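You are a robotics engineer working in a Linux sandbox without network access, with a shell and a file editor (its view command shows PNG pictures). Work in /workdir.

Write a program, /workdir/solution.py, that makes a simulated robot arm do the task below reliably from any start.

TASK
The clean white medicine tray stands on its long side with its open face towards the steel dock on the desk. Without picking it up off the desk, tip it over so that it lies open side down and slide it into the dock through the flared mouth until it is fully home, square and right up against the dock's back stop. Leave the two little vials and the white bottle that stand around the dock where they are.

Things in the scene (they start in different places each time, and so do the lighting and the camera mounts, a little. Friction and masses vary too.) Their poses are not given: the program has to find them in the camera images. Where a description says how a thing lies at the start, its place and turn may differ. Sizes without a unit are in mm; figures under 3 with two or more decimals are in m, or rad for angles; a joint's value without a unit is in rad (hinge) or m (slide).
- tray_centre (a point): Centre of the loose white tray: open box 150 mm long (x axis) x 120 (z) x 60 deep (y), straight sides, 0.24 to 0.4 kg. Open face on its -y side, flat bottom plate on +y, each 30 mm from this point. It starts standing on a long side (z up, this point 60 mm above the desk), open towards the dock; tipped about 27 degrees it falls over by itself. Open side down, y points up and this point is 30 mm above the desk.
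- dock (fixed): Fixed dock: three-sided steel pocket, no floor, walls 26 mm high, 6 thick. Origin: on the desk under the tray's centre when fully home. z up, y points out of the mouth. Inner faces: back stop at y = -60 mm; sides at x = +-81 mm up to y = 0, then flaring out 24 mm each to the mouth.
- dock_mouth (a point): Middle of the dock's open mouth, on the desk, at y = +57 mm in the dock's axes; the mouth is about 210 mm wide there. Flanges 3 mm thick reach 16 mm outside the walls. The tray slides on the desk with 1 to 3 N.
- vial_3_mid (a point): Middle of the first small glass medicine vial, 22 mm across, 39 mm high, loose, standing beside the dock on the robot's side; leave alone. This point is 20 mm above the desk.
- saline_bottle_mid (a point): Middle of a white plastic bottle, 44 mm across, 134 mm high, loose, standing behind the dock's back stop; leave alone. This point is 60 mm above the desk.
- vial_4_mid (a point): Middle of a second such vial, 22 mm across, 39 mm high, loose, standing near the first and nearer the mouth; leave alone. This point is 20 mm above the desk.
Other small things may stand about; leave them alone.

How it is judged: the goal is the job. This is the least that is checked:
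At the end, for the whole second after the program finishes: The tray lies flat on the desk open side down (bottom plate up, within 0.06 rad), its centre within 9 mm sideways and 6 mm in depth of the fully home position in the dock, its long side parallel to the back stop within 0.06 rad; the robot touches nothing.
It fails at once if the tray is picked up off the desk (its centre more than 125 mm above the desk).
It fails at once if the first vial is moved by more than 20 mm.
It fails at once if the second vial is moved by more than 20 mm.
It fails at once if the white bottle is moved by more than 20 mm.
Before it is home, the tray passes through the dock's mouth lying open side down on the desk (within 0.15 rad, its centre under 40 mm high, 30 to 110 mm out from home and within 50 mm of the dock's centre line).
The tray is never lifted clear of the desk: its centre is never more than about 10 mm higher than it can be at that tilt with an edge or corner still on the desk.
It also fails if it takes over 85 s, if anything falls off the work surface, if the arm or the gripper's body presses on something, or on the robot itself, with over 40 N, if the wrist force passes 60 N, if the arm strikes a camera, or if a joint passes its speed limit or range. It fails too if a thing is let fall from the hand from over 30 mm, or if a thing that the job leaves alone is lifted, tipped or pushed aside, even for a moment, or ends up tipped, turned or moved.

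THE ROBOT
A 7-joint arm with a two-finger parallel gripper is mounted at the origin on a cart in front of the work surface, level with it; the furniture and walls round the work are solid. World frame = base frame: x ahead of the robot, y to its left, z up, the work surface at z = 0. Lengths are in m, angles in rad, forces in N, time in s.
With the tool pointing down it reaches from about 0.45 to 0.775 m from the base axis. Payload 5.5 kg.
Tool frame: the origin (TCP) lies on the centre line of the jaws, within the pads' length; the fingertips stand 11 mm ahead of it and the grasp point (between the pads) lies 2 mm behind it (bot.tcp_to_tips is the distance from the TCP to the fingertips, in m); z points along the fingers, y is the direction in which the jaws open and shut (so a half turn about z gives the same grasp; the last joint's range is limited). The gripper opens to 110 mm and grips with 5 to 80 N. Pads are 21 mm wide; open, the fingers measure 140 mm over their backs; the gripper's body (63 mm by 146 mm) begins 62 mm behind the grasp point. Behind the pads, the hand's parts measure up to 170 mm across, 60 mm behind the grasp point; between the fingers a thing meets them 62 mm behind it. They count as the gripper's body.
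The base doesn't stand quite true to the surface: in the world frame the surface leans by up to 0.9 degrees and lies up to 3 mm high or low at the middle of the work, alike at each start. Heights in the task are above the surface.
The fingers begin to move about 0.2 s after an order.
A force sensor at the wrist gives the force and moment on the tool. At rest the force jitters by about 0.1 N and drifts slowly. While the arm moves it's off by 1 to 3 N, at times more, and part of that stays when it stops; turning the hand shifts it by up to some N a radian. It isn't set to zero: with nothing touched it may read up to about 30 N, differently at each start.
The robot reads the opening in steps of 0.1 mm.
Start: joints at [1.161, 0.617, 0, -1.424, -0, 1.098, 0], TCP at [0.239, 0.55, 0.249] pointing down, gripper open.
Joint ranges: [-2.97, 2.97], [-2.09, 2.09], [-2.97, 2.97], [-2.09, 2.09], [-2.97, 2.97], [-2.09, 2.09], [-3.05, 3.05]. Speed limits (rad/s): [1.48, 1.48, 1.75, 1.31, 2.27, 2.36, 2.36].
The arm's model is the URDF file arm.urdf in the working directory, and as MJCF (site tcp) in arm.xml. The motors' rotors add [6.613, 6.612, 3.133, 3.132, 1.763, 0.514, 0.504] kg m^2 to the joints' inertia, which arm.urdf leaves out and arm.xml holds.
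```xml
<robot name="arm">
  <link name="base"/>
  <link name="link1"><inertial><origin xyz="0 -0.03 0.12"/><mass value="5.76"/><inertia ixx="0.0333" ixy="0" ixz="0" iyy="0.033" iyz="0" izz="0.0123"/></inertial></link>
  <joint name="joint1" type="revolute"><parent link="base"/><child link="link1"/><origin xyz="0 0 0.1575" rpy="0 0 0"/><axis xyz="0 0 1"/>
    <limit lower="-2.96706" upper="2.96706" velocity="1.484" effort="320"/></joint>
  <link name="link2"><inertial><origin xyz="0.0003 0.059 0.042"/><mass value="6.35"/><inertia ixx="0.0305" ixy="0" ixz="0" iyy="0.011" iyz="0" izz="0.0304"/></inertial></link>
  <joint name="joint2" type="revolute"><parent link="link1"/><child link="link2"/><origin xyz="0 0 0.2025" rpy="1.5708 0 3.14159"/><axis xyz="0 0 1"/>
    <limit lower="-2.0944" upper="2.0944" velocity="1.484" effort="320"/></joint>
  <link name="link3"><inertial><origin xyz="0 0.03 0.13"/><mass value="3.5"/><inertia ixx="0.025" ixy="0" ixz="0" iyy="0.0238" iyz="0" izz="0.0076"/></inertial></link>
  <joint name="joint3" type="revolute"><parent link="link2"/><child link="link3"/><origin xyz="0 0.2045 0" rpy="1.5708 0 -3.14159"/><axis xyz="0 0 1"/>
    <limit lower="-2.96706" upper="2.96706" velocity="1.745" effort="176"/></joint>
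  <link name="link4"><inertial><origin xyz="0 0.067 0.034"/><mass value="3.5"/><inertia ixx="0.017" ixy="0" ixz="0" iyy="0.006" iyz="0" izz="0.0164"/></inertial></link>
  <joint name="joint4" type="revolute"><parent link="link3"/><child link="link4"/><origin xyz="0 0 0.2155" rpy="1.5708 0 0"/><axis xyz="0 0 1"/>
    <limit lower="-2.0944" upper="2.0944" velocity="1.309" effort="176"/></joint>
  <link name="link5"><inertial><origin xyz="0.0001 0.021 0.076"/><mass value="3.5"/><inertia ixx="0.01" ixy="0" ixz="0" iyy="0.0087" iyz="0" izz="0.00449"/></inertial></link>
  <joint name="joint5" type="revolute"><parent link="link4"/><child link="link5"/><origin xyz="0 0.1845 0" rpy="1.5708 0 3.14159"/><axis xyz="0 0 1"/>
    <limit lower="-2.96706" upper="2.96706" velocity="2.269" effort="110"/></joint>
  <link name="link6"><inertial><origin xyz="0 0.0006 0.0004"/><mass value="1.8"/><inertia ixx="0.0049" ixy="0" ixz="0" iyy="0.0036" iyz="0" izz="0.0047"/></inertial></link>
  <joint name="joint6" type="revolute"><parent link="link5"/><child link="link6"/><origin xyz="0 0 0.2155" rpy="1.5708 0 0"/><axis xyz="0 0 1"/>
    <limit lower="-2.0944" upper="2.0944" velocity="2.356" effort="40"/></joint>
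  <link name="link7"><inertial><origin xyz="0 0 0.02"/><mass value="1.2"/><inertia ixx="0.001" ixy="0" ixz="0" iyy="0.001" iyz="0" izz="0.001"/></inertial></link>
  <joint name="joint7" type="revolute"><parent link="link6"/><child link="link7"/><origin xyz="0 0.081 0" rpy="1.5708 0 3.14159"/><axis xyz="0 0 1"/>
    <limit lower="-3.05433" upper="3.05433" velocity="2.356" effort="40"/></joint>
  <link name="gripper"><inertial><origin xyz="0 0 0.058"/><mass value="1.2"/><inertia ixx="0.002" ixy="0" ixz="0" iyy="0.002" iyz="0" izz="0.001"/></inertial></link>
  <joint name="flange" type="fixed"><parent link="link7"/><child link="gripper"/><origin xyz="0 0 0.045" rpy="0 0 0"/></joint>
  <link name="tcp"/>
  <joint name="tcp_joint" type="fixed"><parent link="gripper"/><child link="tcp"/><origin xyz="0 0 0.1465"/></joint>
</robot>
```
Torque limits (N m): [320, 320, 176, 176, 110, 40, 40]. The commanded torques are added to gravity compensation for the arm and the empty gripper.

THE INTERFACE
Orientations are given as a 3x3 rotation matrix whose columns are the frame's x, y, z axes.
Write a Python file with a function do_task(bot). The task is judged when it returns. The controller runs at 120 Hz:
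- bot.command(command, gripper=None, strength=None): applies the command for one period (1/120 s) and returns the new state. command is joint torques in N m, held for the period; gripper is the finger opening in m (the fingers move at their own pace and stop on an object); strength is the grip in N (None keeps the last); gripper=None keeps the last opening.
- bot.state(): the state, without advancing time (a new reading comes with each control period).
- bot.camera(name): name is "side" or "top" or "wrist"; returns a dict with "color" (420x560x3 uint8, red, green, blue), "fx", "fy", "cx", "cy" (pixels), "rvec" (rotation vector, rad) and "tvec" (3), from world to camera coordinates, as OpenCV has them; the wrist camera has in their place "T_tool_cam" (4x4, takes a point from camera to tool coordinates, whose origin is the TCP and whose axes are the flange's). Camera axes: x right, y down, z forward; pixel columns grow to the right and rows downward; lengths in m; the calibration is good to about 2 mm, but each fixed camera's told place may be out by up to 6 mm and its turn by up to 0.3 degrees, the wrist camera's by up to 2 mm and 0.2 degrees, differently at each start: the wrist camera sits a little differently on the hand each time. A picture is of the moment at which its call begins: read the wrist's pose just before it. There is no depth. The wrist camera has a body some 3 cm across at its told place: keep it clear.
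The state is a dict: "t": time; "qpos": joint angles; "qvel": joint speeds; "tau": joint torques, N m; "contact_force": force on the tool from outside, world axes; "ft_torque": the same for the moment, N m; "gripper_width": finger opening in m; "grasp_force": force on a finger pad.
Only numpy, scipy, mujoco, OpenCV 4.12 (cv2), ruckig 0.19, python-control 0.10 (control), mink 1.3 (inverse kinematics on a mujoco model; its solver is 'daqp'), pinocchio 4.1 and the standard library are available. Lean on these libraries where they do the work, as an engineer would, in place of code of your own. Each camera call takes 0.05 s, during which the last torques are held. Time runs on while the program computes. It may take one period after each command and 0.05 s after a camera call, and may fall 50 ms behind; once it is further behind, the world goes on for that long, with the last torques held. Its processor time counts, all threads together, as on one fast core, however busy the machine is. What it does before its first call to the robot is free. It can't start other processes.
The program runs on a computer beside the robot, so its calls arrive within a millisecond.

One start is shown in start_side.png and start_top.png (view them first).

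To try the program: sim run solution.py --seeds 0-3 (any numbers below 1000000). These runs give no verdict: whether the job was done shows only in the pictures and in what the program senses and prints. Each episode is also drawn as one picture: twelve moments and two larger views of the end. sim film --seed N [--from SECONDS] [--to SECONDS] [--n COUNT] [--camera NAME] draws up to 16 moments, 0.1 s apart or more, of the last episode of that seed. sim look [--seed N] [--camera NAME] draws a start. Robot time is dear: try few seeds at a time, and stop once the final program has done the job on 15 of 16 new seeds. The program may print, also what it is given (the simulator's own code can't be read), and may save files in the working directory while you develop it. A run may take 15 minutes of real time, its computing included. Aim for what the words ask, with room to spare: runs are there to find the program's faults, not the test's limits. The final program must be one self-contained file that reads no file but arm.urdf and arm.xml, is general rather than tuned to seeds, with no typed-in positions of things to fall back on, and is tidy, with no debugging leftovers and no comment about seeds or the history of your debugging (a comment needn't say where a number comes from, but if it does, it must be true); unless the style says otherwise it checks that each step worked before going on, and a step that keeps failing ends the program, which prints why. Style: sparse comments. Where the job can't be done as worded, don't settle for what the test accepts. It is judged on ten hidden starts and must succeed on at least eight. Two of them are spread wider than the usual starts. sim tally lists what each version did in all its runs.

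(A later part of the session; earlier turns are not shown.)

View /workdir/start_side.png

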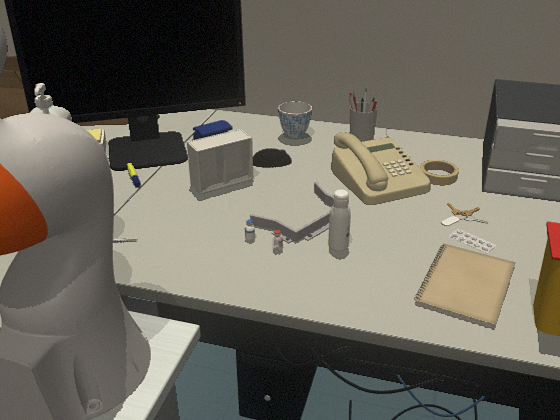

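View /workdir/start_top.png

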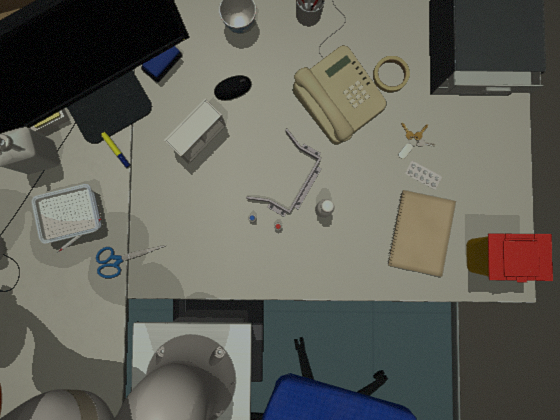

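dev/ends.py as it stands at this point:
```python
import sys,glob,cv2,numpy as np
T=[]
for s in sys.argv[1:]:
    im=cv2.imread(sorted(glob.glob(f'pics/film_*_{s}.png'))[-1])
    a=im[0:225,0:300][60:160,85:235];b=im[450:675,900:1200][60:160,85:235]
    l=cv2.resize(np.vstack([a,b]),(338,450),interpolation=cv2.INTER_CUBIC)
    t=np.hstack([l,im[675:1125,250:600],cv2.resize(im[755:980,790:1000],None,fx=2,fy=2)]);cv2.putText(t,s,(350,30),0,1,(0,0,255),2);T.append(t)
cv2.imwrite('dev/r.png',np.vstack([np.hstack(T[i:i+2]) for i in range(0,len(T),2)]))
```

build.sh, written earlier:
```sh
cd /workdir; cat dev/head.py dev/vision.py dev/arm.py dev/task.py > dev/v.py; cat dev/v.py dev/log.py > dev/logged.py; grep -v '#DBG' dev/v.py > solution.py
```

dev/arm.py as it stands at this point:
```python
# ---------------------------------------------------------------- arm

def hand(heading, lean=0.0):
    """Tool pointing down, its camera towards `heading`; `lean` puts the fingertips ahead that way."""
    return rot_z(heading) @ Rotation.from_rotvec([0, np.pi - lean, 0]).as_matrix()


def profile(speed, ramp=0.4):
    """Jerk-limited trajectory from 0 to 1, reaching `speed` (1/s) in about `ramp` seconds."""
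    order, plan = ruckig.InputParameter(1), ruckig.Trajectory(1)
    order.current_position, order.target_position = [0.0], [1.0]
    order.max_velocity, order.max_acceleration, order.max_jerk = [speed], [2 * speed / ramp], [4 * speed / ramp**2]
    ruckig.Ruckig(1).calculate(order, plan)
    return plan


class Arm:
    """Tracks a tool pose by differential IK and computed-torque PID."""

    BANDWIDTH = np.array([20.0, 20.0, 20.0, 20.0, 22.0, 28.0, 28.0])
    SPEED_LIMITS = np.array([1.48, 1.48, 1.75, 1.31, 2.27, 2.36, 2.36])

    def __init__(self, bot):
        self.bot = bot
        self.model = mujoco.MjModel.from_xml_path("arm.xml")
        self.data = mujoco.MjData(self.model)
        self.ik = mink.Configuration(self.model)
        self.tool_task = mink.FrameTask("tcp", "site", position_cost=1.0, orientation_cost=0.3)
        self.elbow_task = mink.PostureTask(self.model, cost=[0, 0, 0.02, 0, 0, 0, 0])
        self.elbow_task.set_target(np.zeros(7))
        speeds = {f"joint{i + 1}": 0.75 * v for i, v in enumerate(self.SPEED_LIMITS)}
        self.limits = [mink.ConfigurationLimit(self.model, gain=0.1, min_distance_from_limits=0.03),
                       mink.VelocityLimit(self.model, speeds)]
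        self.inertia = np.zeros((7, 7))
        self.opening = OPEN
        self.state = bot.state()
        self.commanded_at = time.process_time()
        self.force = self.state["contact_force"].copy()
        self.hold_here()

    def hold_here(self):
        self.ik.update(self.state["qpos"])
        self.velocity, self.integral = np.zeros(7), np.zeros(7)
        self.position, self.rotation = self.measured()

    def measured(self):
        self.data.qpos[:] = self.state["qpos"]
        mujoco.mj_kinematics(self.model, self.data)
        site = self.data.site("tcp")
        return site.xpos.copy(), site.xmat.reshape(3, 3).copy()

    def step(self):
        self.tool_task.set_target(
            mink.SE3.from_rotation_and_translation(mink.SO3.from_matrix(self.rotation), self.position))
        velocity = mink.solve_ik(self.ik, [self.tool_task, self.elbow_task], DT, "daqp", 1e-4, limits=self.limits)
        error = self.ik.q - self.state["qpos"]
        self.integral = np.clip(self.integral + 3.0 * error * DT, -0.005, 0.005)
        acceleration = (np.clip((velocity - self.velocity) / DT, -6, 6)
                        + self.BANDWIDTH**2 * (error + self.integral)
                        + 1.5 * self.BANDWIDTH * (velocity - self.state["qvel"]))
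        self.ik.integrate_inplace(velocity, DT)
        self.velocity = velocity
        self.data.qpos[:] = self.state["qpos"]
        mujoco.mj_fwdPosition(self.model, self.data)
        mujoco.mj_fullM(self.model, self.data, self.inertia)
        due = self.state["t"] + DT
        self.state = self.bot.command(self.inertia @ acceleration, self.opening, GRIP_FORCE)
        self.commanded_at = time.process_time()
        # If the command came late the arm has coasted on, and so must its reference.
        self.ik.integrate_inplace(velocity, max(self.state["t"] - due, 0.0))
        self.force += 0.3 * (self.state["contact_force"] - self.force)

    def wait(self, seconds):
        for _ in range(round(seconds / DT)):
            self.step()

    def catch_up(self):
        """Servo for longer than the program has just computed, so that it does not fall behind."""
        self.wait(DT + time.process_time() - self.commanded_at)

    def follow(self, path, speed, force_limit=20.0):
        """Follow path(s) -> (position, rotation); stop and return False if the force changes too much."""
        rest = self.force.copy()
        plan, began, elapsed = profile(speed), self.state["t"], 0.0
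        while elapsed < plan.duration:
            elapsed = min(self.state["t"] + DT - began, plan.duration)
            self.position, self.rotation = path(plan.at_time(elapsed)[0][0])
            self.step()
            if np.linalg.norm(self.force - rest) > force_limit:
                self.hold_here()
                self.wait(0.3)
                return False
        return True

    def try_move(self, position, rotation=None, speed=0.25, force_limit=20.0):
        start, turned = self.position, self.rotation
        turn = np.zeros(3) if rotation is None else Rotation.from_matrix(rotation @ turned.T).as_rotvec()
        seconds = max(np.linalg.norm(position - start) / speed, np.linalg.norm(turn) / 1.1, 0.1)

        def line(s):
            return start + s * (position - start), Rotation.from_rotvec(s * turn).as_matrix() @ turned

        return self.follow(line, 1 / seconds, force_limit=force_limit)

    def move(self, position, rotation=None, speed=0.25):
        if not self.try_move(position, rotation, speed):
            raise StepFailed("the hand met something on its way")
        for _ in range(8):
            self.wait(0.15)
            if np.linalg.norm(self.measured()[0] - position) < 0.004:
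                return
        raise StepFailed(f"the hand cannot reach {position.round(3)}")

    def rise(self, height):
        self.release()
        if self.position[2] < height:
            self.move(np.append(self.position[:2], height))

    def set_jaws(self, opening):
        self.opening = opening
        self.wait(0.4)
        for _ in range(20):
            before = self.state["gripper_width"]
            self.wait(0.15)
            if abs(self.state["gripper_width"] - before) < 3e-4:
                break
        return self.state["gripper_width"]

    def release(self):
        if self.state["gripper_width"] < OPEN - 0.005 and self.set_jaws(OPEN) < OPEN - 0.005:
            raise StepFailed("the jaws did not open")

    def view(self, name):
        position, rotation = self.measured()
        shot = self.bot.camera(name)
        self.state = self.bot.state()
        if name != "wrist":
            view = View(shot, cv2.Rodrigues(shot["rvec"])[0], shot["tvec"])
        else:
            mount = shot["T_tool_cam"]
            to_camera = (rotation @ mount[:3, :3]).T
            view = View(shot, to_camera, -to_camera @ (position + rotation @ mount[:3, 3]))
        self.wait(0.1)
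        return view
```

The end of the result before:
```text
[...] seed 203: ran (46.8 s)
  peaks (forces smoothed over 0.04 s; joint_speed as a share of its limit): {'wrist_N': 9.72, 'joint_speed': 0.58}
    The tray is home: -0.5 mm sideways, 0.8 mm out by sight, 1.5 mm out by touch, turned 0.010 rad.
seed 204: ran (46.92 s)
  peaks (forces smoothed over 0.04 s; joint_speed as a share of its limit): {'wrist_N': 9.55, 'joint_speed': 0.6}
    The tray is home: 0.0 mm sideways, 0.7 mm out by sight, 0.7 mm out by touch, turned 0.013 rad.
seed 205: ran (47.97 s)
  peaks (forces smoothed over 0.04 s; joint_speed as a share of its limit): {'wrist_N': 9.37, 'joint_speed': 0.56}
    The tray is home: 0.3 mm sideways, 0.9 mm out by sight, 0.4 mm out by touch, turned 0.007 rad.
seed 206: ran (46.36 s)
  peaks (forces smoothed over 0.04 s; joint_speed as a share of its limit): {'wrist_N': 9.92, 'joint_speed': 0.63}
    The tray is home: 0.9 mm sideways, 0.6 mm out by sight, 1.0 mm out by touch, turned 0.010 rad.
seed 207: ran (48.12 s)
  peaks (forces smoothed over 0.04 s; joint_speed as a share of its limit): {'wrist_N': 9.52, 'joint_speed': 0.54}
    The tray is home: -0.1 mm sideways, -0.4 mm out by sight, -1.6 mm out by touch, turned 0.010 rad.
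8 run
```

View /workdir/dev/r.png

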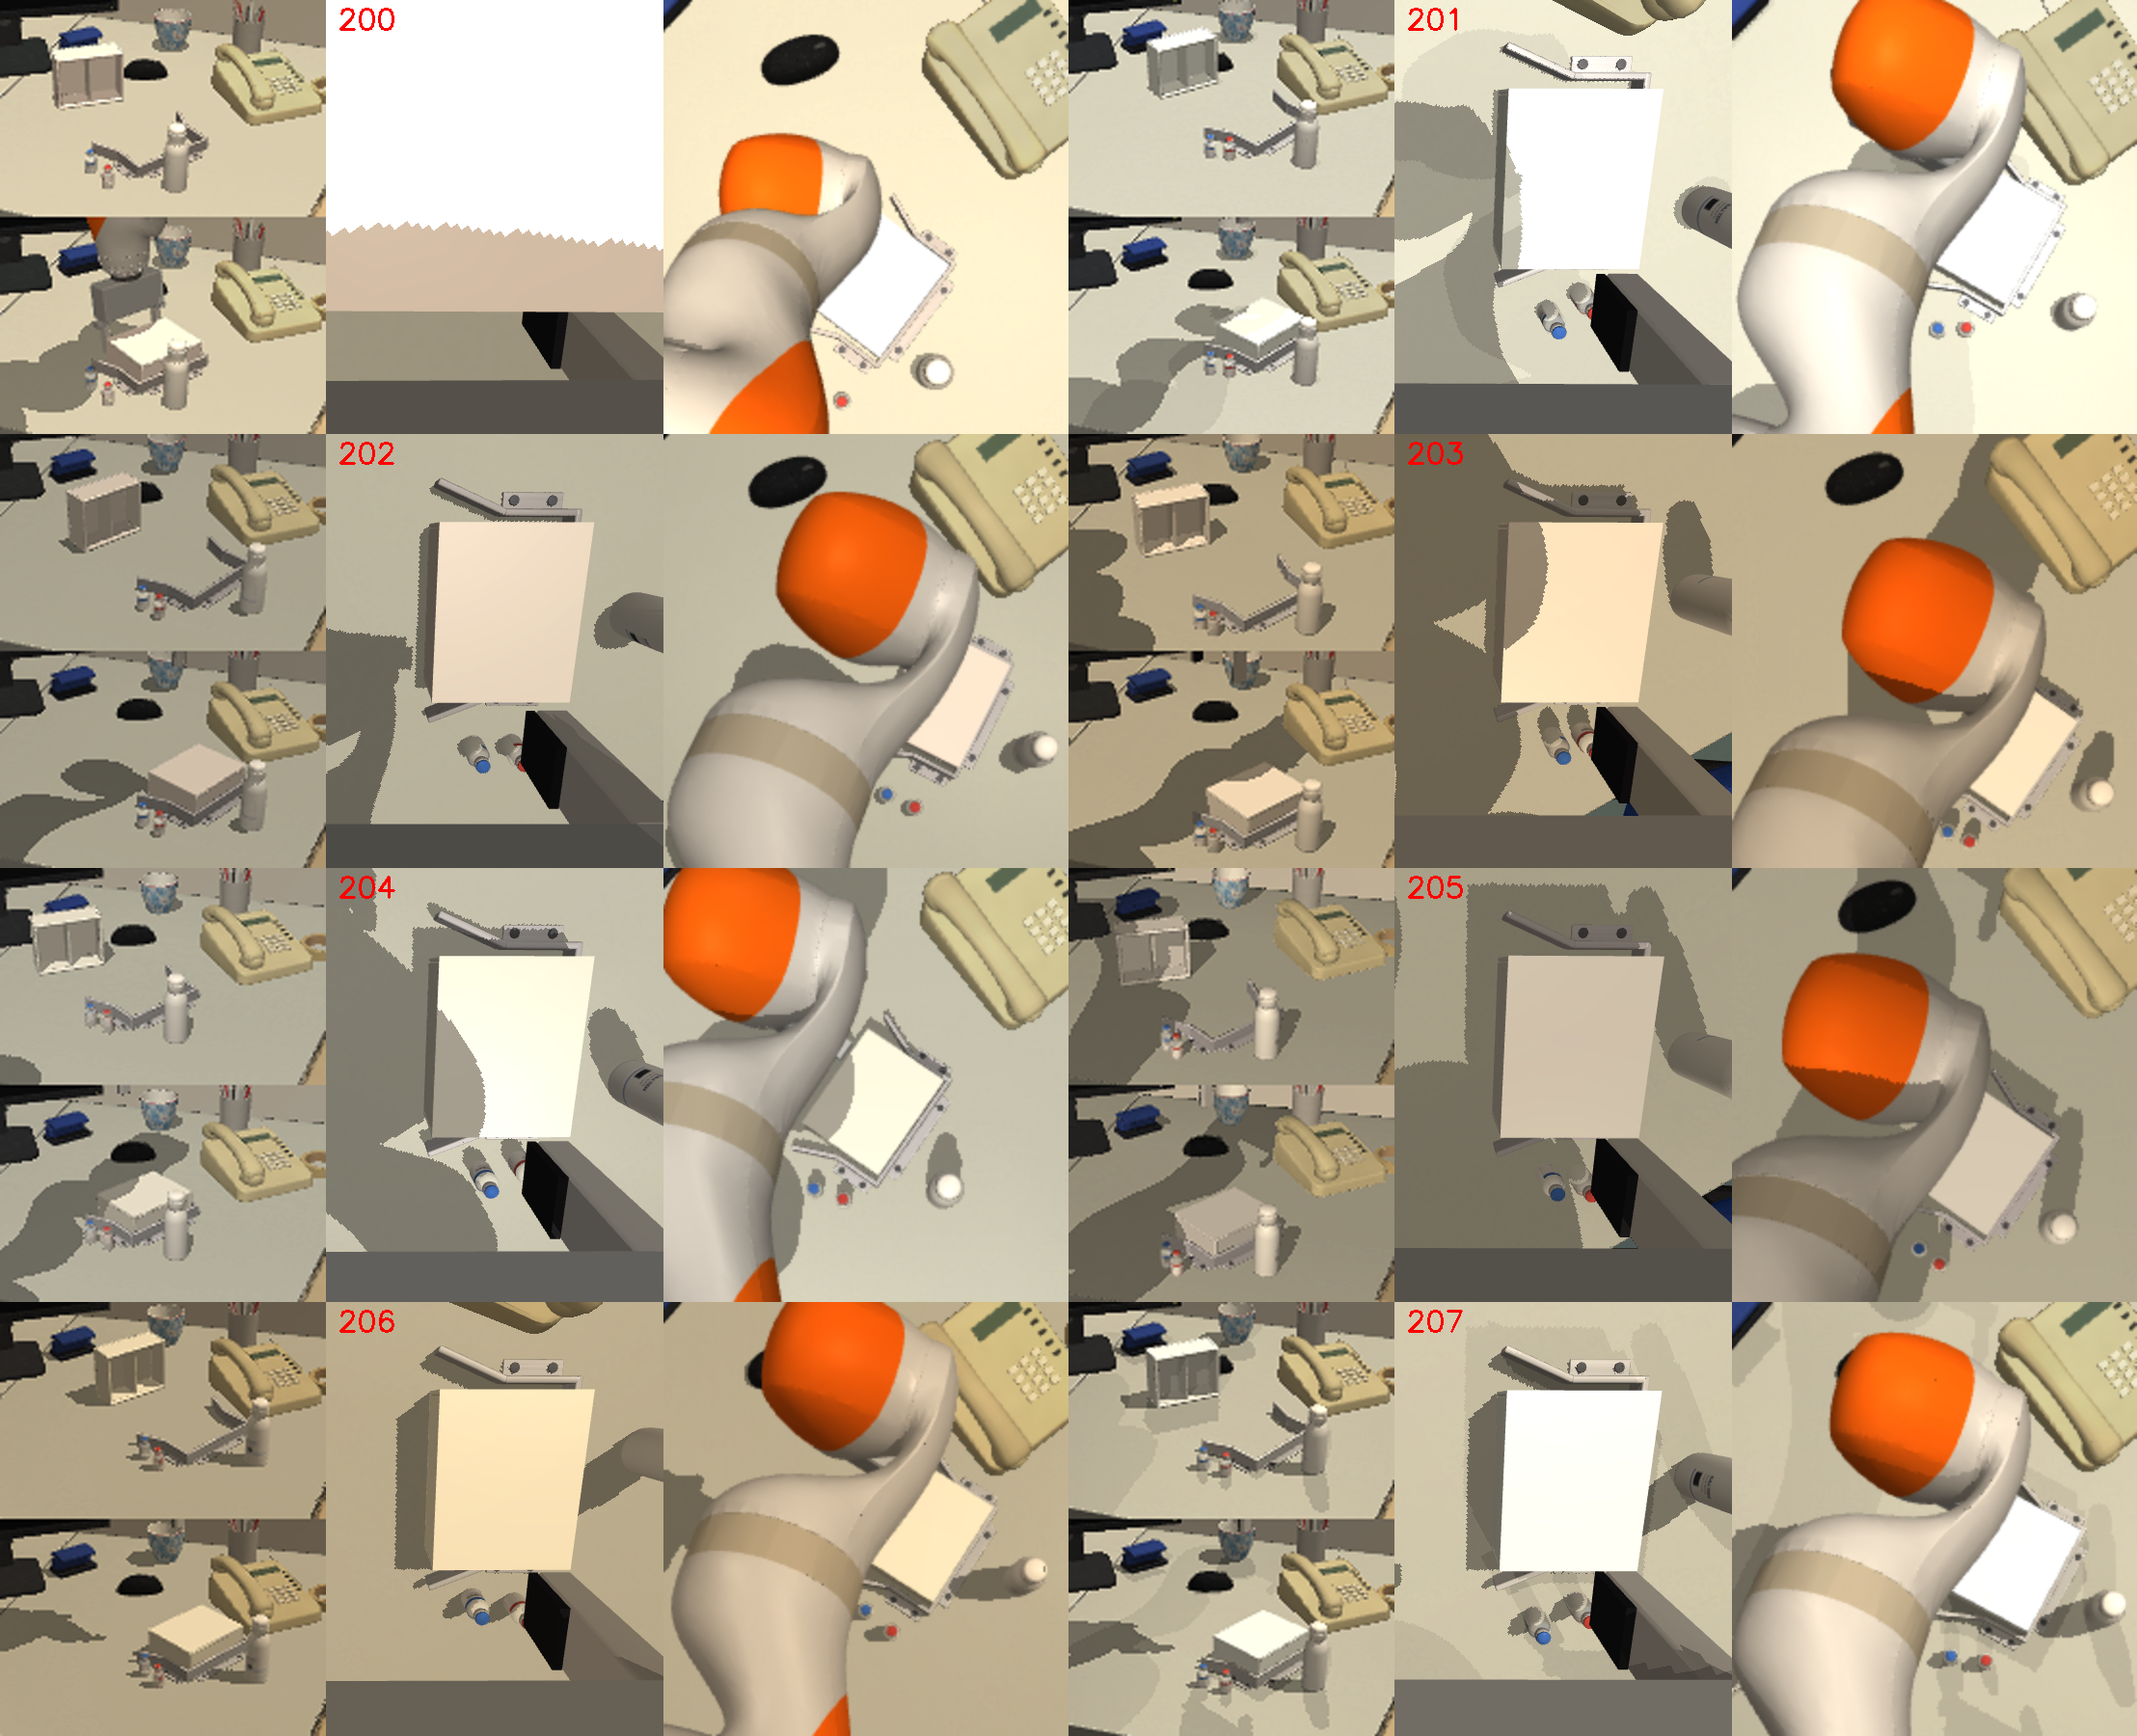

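```bash
cd /workdir; cat > dev/t3.py <<'E'
import numpy as np, v as S
r=np.random.default_rng(0);bad=0
sp=list(1/r.uniform(.1,8,150000))+[1/t*(1+k*1.1e-16) for t in np.arange(.1,5,.01).round(2) for k in range(-150,150)]
for s in sp:
    try:
        p=S.profile(s);assert abs(p.at_time(p.duration)[0][0]-1)<1e-6 and p.duration<1/s+.5
    except Exception: bad+=1
print(bad,'failures of',len(sp))
E
(cd dev; python3 t3.py); python3 - <<'E'
s=open('dev/arm.py').read()
a="    order.max_velocity, order.max_acceleration, order.max_jerk = [speed], [2 * speed / ramp], [4 * speed / ramp**2]\n"
assert a in s
s=s.replace(a,"    order.max_velocity, order.max_acceleration = [speed], [1.7 * speed / ramp]\n    order.max_jerk = [4.3 * speed / ramp**2]\n")
open('dev/arm.py','w').write(s)
E
sh dev/build.sh; cd dev; python3 t3.py
```

```text
1 failures of 297000
0 failures of 297000
```

```bash
cd /workdir; sim run solution.py --seeds 200 | grep -v -e drawn -e printed; sim run solution.py --seeds 300-307 | grep -v -e drawn -e printed; python3 dev/ends.py $(seq 300 307)
```

View /workdir/dev/r.png

```text
seed 200: ran (46.69 s)
  peaks (forces smoothed over 0.04 s; joint_speed as a share of its limit): {'wrist_N': 9.64, 'joint_speed': 0.54}
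    The tray is home: 0.5 mm sideways, 0.3 mm out by sight, -0.4 mm out by touch, turned 0.004 rad.
1 run
seed 300: ran (46.33 s)
  peaks (forces smoothed over 0.04 s; joint_speed as a share of its limit): {'wrist_N': 9.9, 'joint_speed': 0.58}
    The tray is home: 0.4 mm sideways, 0.6 mm out by sight, 2.3 mm out by touch, turned 0.004 rad.
seed 301: ran (47.73 s)
  peaks (forces smoothed over 0.04 s; joint_speed as a share of its limit): {'wrist_N': 9.66, 'joint_speed': 0.53}
    The tray is home: 0.3 mm sideways, -0.4 mm out by sight, -0.5 mm out by touch, turned 0.000 rad.
seed 302: ran (46.19 s)
  peaks (forces smoothed over 0.04 s; joint_speed as a share of its limit): {'wrist_N': 10.2, 'joint_speed': 0.63}
    The tray is home: 0.2 mm sideways, 0.5 mm out by sight, 1.0 mm out by touch, turned 0.000 rad.
seed 303: ran (46.27 s)
  peaks (forces smoothed over 0.04 s; joint_speed as a share of its limit): {'wrist_N': 9.65, 'joint_speed': 0.55}
    The tray is home: 0.4 mm sideways, 0.3 mm out by sight, 1.8 mm out by touch, turned 0.004 rad.
seed 304: ran (47.4 s)
  peaks (forces smoothed over 0.04 s; joint_speed as a share of its limit): {'wrist_N': 9.6, 'joint_speed': 0.62}
    The tray is home: 0.1 mm sideways, 1.4 mm out by sight, 1.0 mm out by touch, turned 0.004 rad.
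seed 305: ran (46.58 s)
  peaks (forces smoothed over 0.04 s; joint_speed as a share of its limit): {'wrist_N': 9.87, 'joint_speed': 0.56}
    The tray is home: 0.7 mm sideways, 0.1 mm out by sight, 1.4 mm out by touch, turned -0.001 rad.
seed 306: ran (46.54 s)
  peaks (forces smoothed over 0.04 s; joint_speed as a share of its limit): {'wrist_N': 9.11, 'joint_speed': 0.6}
    The tray is home: 0.7 mm sideways, 1.2 mm out by sight, 2.8 mm out by touch, turned 0.004 rad.
seed 307: ran (44.74 s)
  peaks (forces smoothed over 0.04 s; joint_speed as a share of its limit): {'wrist_N': 10.17, 'joint_speed': 0.51}
    The tray is home: 1.1 mm sideways, 1.7 mm out by sight, 4.3 mm out by touch, turned 0.006 rad.
8 run
```

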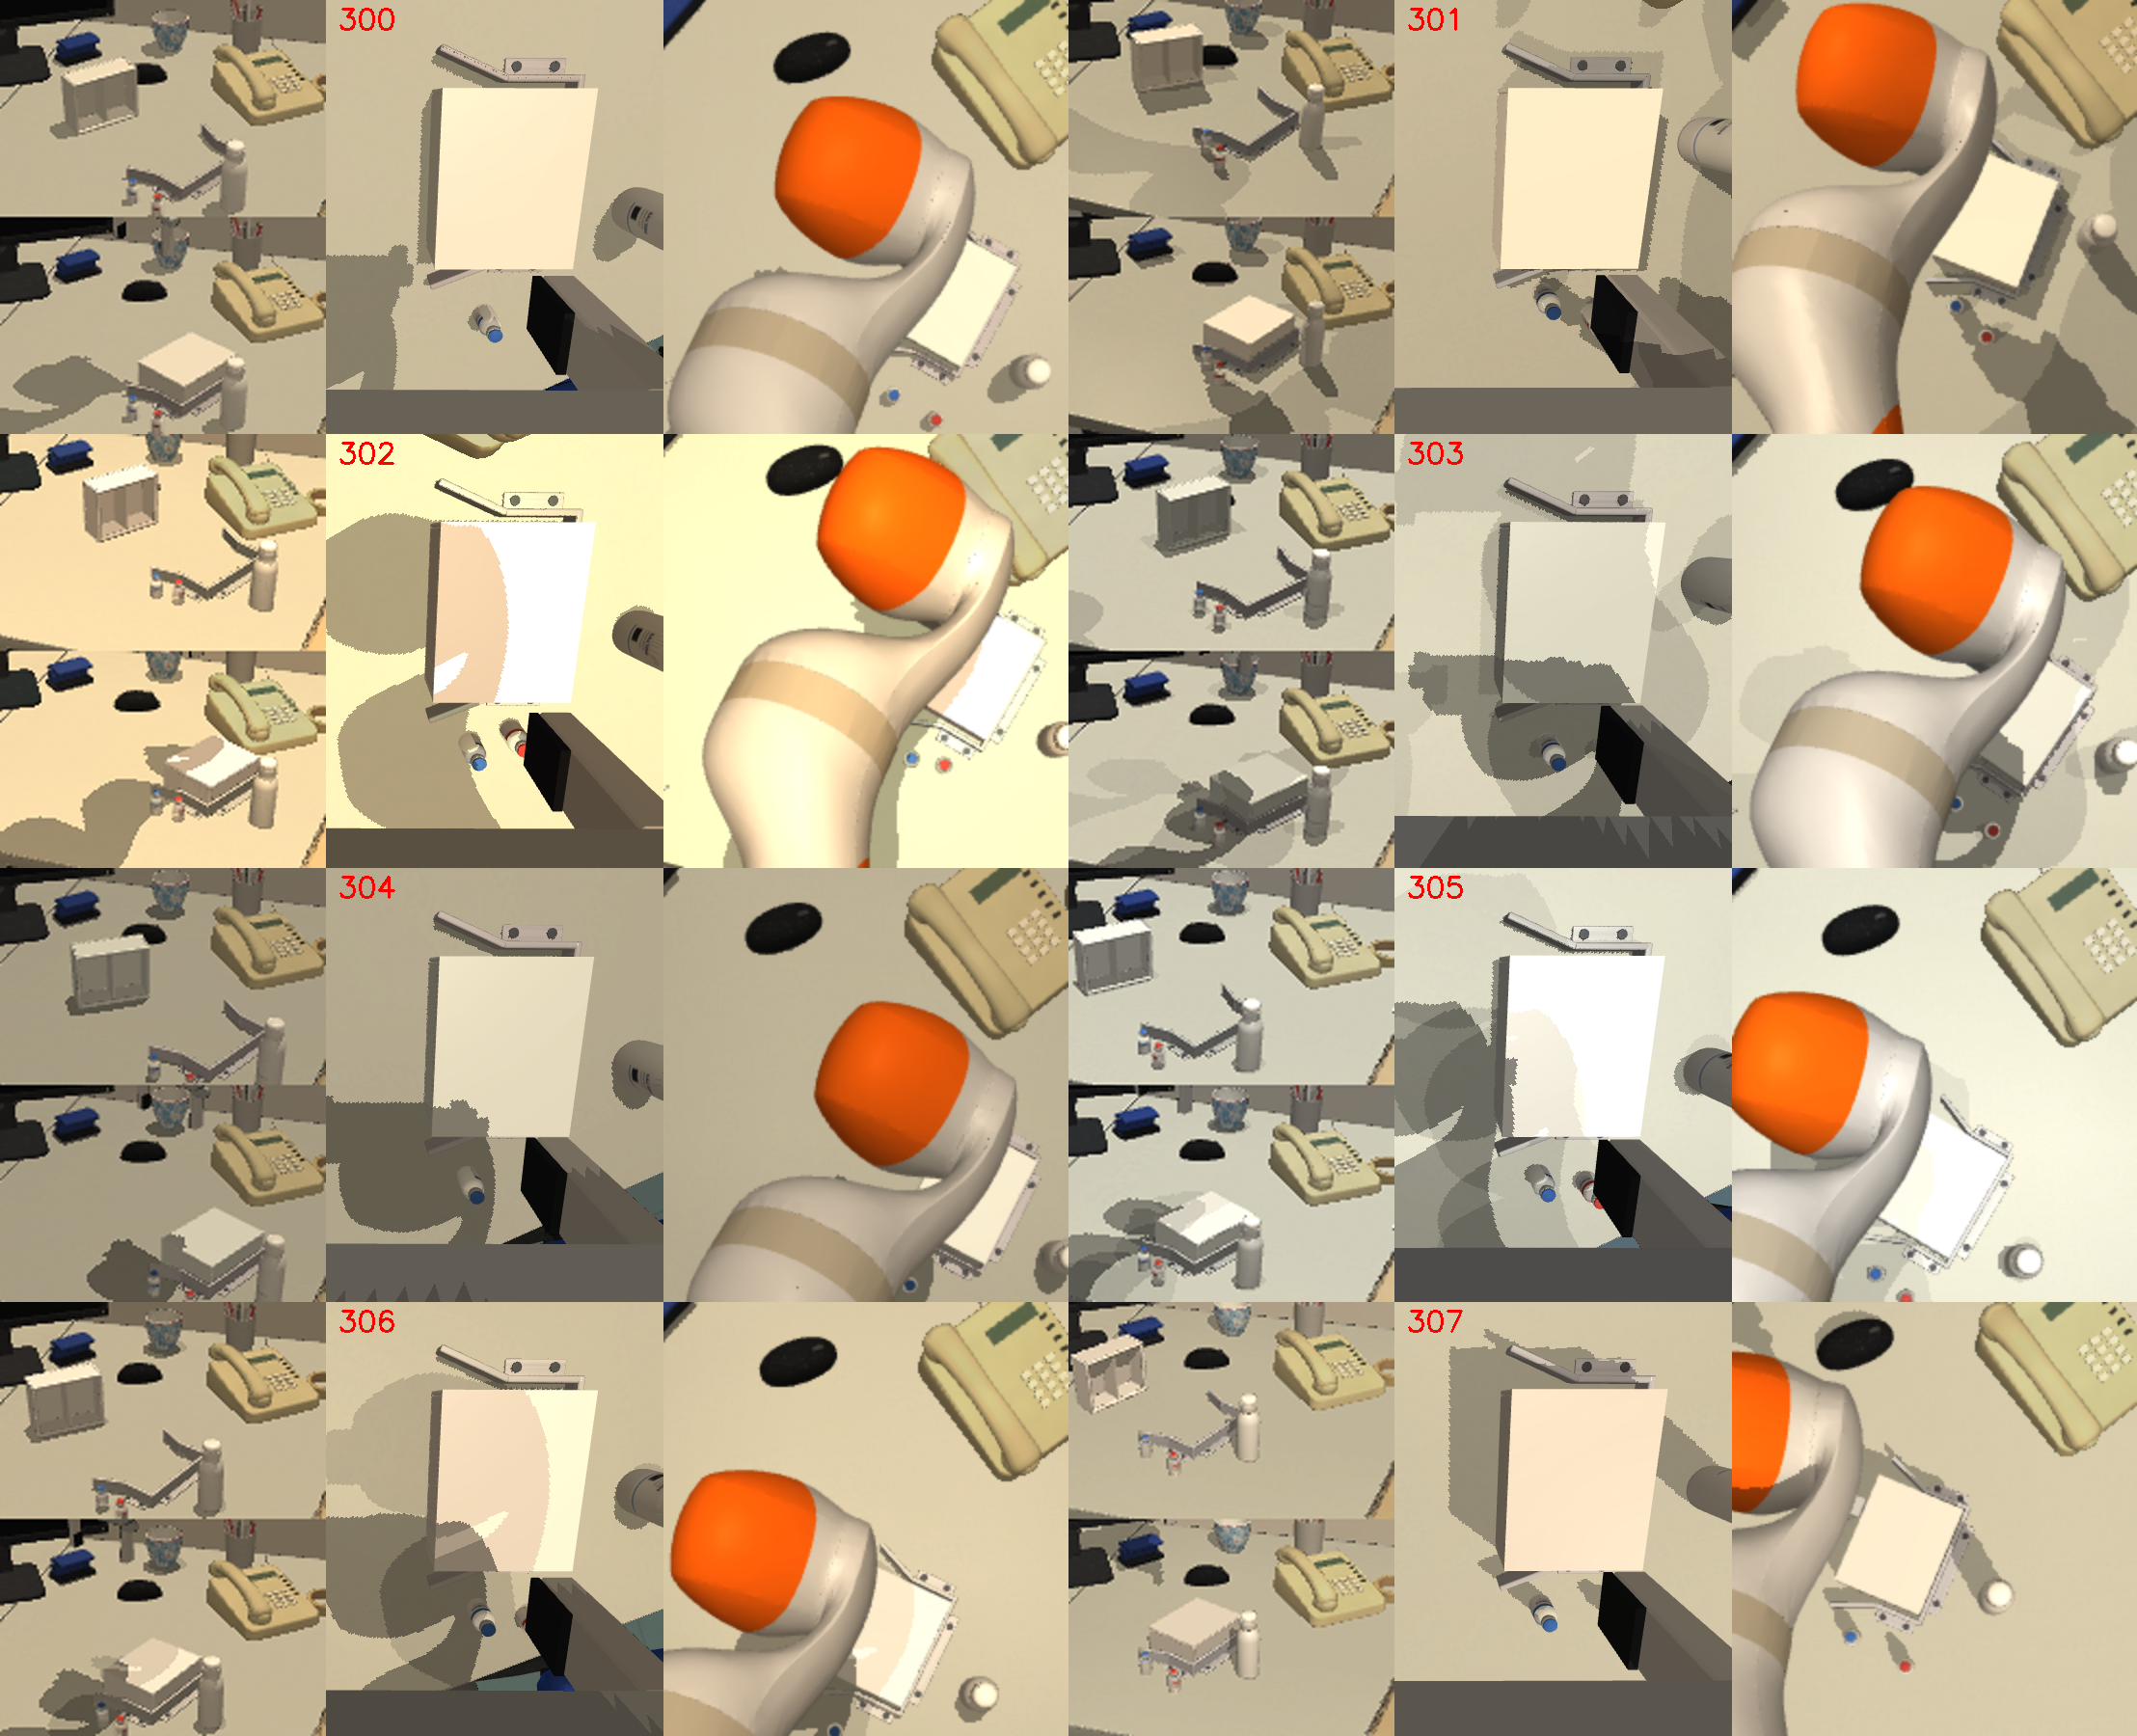

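```bash
cd /workdir; sim run solution.py --seeds 308-315 | grep -v -e drawn -e printed; python3 dev/ends.py $(seq 308 315); sim tally; grep -n -e '#' -e print solution.py
```

View /workdir/dev/r.png

```text
seed 308: ran (46.03 s)
  peaks (forces smoothed over 0.04 s; joint_speed as a share of its limit): {'wrist_N': 9.66, 'joint_speed': 0.53}
    The tray is home: 0.8 mm sideways, 0.9 mm out by sight, -0.1 mm out by touch, turned 0.004 rad.
seed 309: ran (47.69 s)
  peaks (forces smoothed over 0.04 s; joint_speed as a share of its limit): {'wrist_N': 10.17, 'joint_speed': 0.6}
    The tray is home: 0.3 mm sideways, 0.4 mm out by sight, 0.3 mm out by touch, turned 0.004 rad.
seed 310: ran (47.23 s)
  peaks (forces smoothed over 0.04 s; joint_speed as a share of its limit): {'wrist_N': 9.73, 'joint_speed': 0.59}
    The tray is home: 0.3 mm sideways, 0.0 mm out by sight, -0.1 mm out by touch, turned 0.004 rad.
seed 311: ran (46.83 s)
  peaks (forces smoothed over 0.04 s; joint_speed as a share of its limit): {'wrist_N': 10.02, 'joint_speed': 0.61}
    The tray is home: 0.3 mm sideways, 0.4 mm out by sight, 0.2 mm out by touch, turned 0.004 rad.
seed 312: ran (45.92 s)
  peaks (forces smoothed over 0.04 s; joint_speed as a share of its limit): {'wrist_N': 10.27, 'joint_speed': 0.66}
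    The tray is home: 0.4 mm sideways, 0.8 mm out by sight, 2.7 mm out by touch, turned 0.004 rad.
seed 313: ran (45.56 s)
  peaks (forces smoothed over 0.04 s; joint_speed as a share of its limit): {'wrist_N': 10.05, 'joint_speed': 0.56}
    The tray is home: -0.1 mm sideways, 0.7 mm out by sight, 1.1 mm out by touch, turned 0.010 rad.
seed 314: ran (46.42 s)
  peaks (forces smoothed over 0.04 s; joint_speed as a share of its limit): {'wrist_N': 10.0, 'joint_speed': 0.57}
    The tray is home: -0.3 mm sideways, -0.6 mm out by sight, -0.4 mm out by touch, turned -0.004 rad.
seed 315: ran (45.1 s)
  peaks (forces smoothed over 0.04 s; joint_speed as a share of its limit): {'wrist_N': 10.18, 'joint_speed': 0.57}
    The tray is home: 0.6 mm sideways, -0.1 mm out by sight, 0.8 mm out by touch, turned 0.000 rad.
8 run
version 1, dev/probe.py: 2 runs, on seeds 1-2; peak wrist force 0 N, highest fall 0 mm, largest shift of a thing to be left alone 0 mm
version 2, dev/probe.py: 14 runs, on seeds 3-16; peak wrist force 0 N, highest fall 0 mm, largest shift of a thing to be left alone 0 mm
version 3, dev/logged.py: 1 runs, on seeds 6; peak wrist force 16 N, highest fall 0 mm, largest shift of a thing to be left alone 0 mm
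version 4, dev/logged.py: 4 runs, on seeds 1-4; peak wrist force 16 N, highest fall 0 mm, largest shift of a thing to be left alone 0 mm
version 5, solution.py: 10 runs, on seeds 100-109; peak wrist force 17 N, highest fall 0 mm, largest shift of a thing to be left alone 0 mm
version 6, dev/logged.py: 1 runs, on seeds 108; peak wrist force 10 N, highest fall 0 mm, largest shift of a thing to be left alone 0 mm
version 7, dev/inj_old.py: 1 runs, on seeds 108; peak wrist force 10 N, highest fall 0 mm, largest shift of a thing to be left alone 0 mm
version 8, dev/inj.py: 1 runs, on seeds 108; peak wrist force 10 N, highest fall 0 mm, largest shift of a thing to be left alone 0 mm
version 9, solution.py: 8 runs, on seeds 200-207; peak wrist force 10 N, highest fall 0 mm, largest shift of a thing to be left alone 0 mm
version 10, solution.py as it stands: 17 runs, on seeds 200,300-315; peak wrist force 10 N, highest fall 0 mm, largest shift of a thing to be left alone 0 mm
54:# ---------------------------------------------------------------- vision
219:# ---------------------------------------------------------------- arm
288:        # If the command came late the arm has coasted on, and so must its reference.
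366:# ---------------------------------------------------------------- task
395:    footprint = np.stack(np.meshgrid(np.linspace(-x, x, 58), np.linspace(-y, y, 28), 0.0), -1).reshape(-1, 3)
398:        swept = np.vstack([footprint @ rot_z(p[3]).T + p[:3] for p in np.linspace(tray, place, 4)[1:]])
462:    # The fingers rise a little as they go: sinking would wedge the tray against the desk.
520:        print(f"The tray is home: {reading}.")
529:            print(f"{step.__name__}, attempt {attempt}: {failure}.")
534:    gc.freeze()  # keeps garbage collections short enough for the servo loop
538:            print(f"Stopped: {step.__name__} kept failing.")
```

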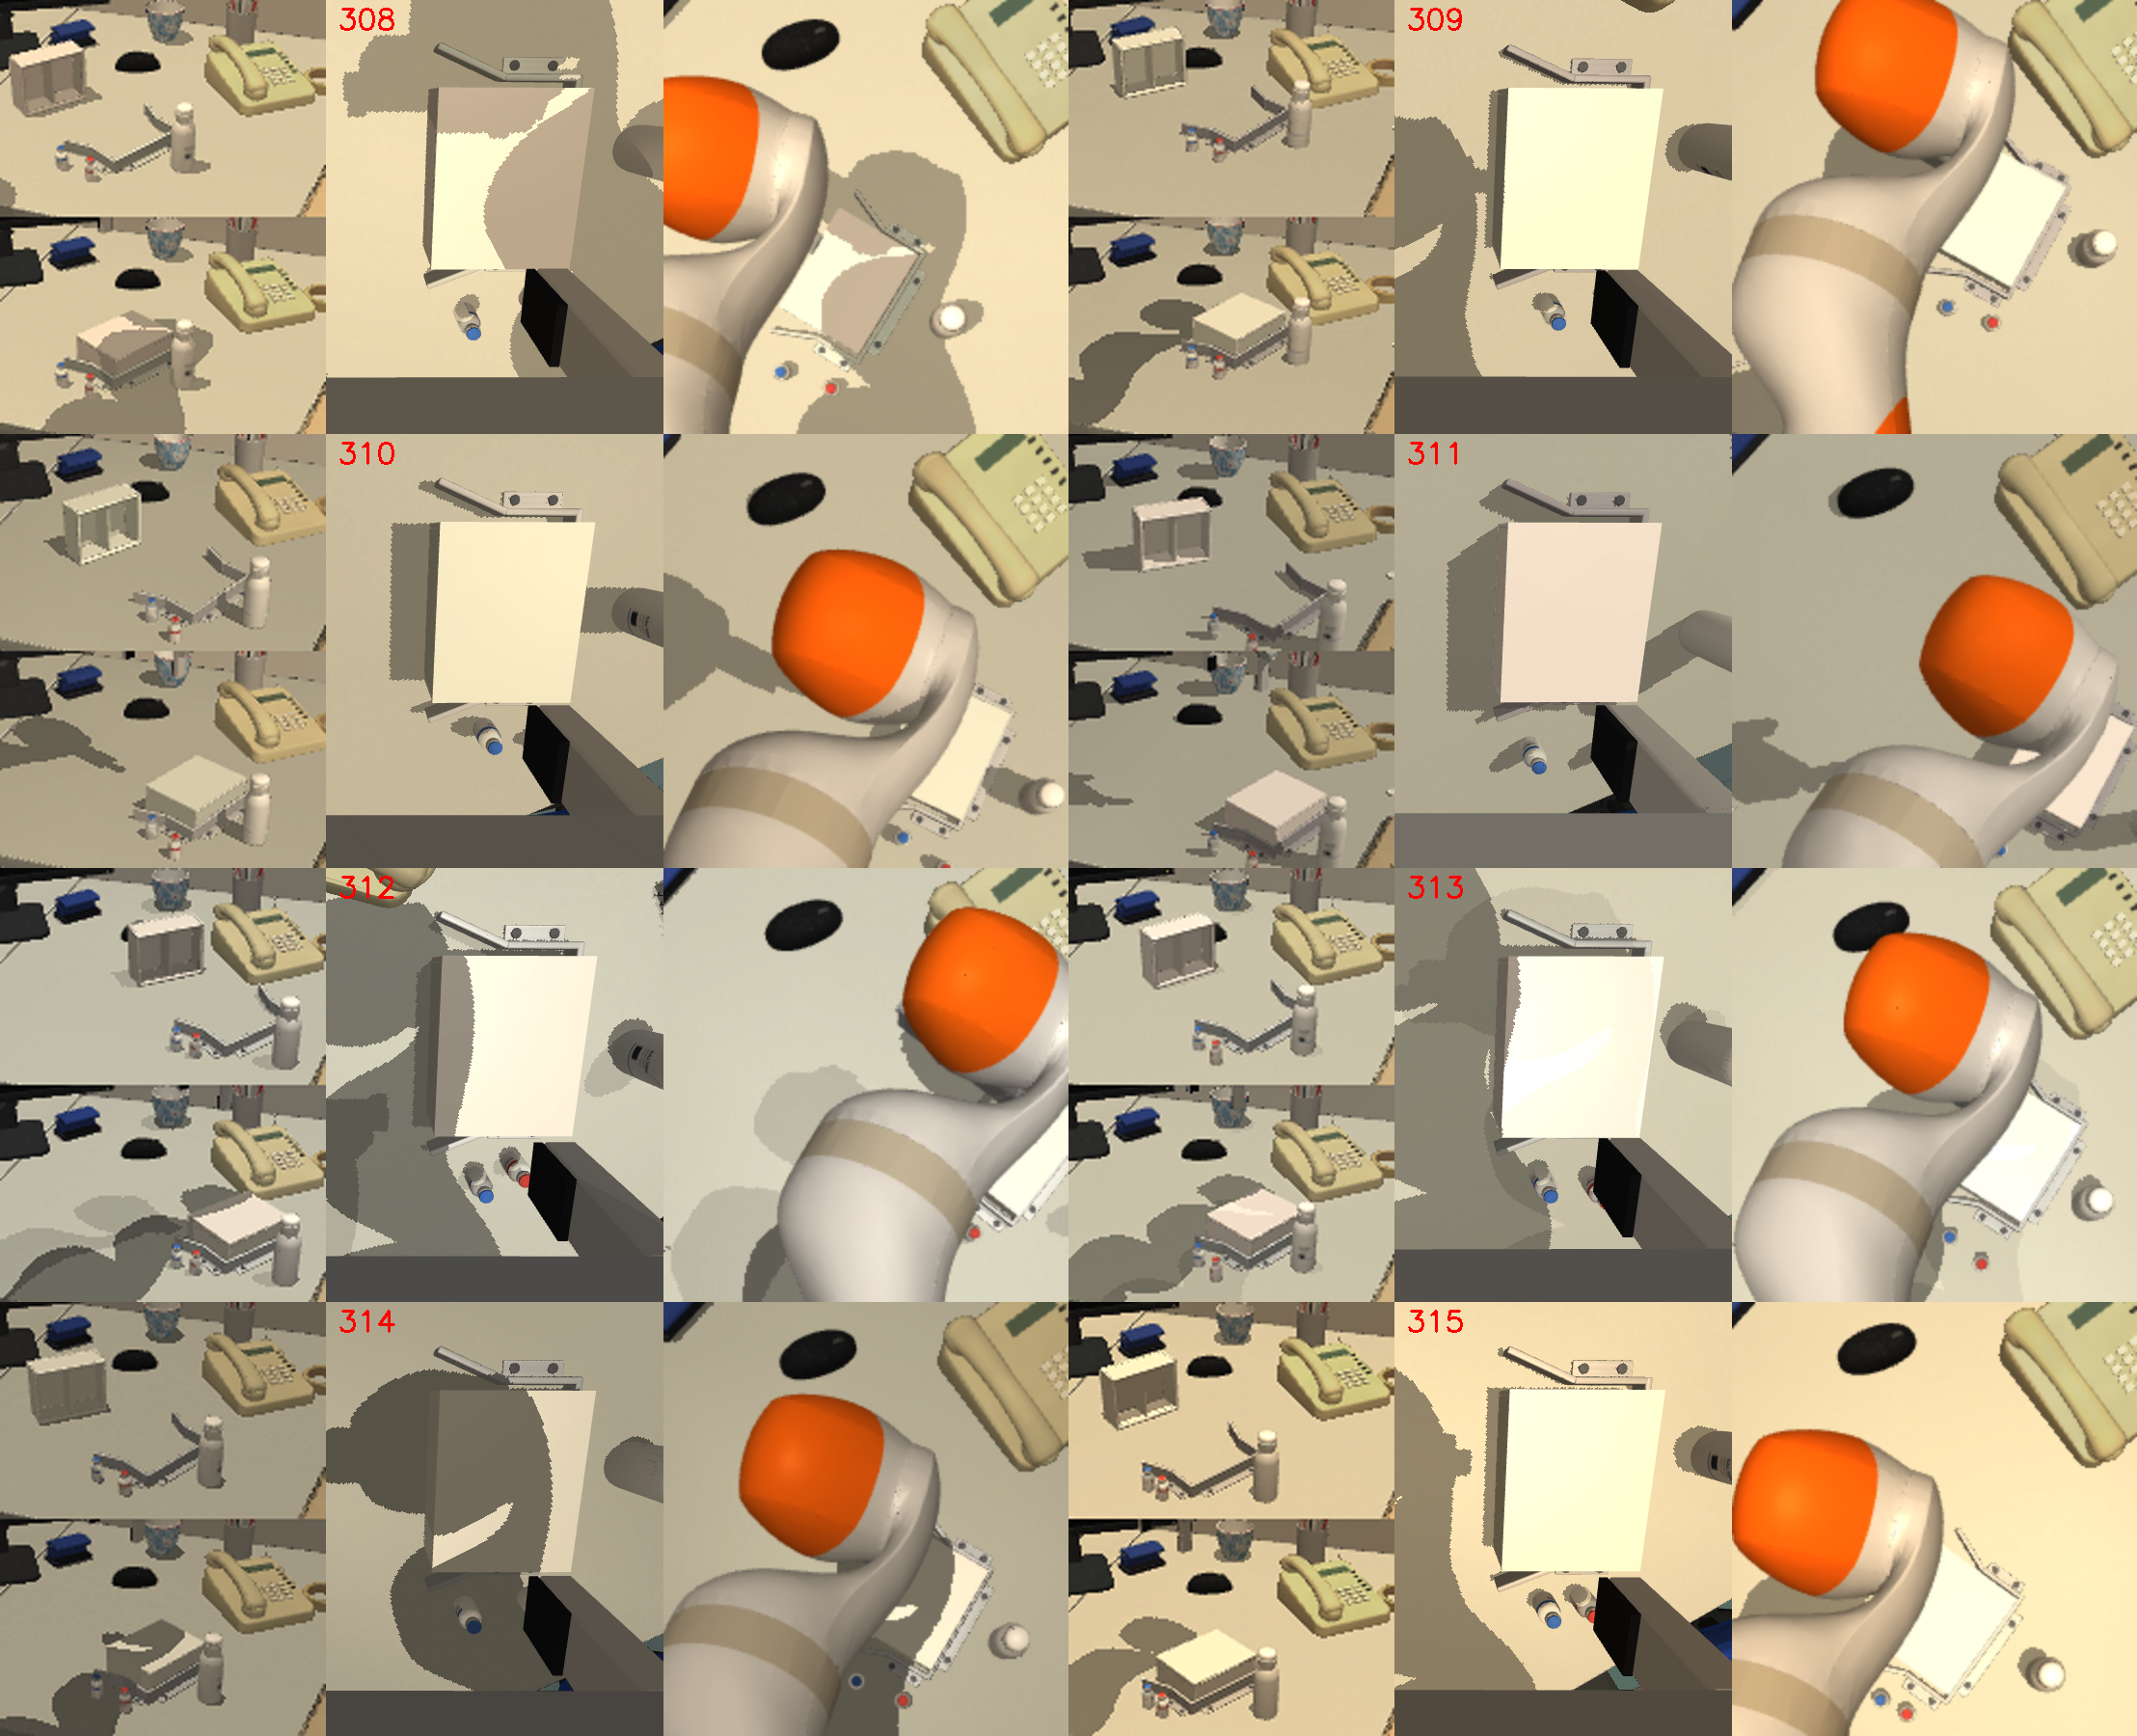

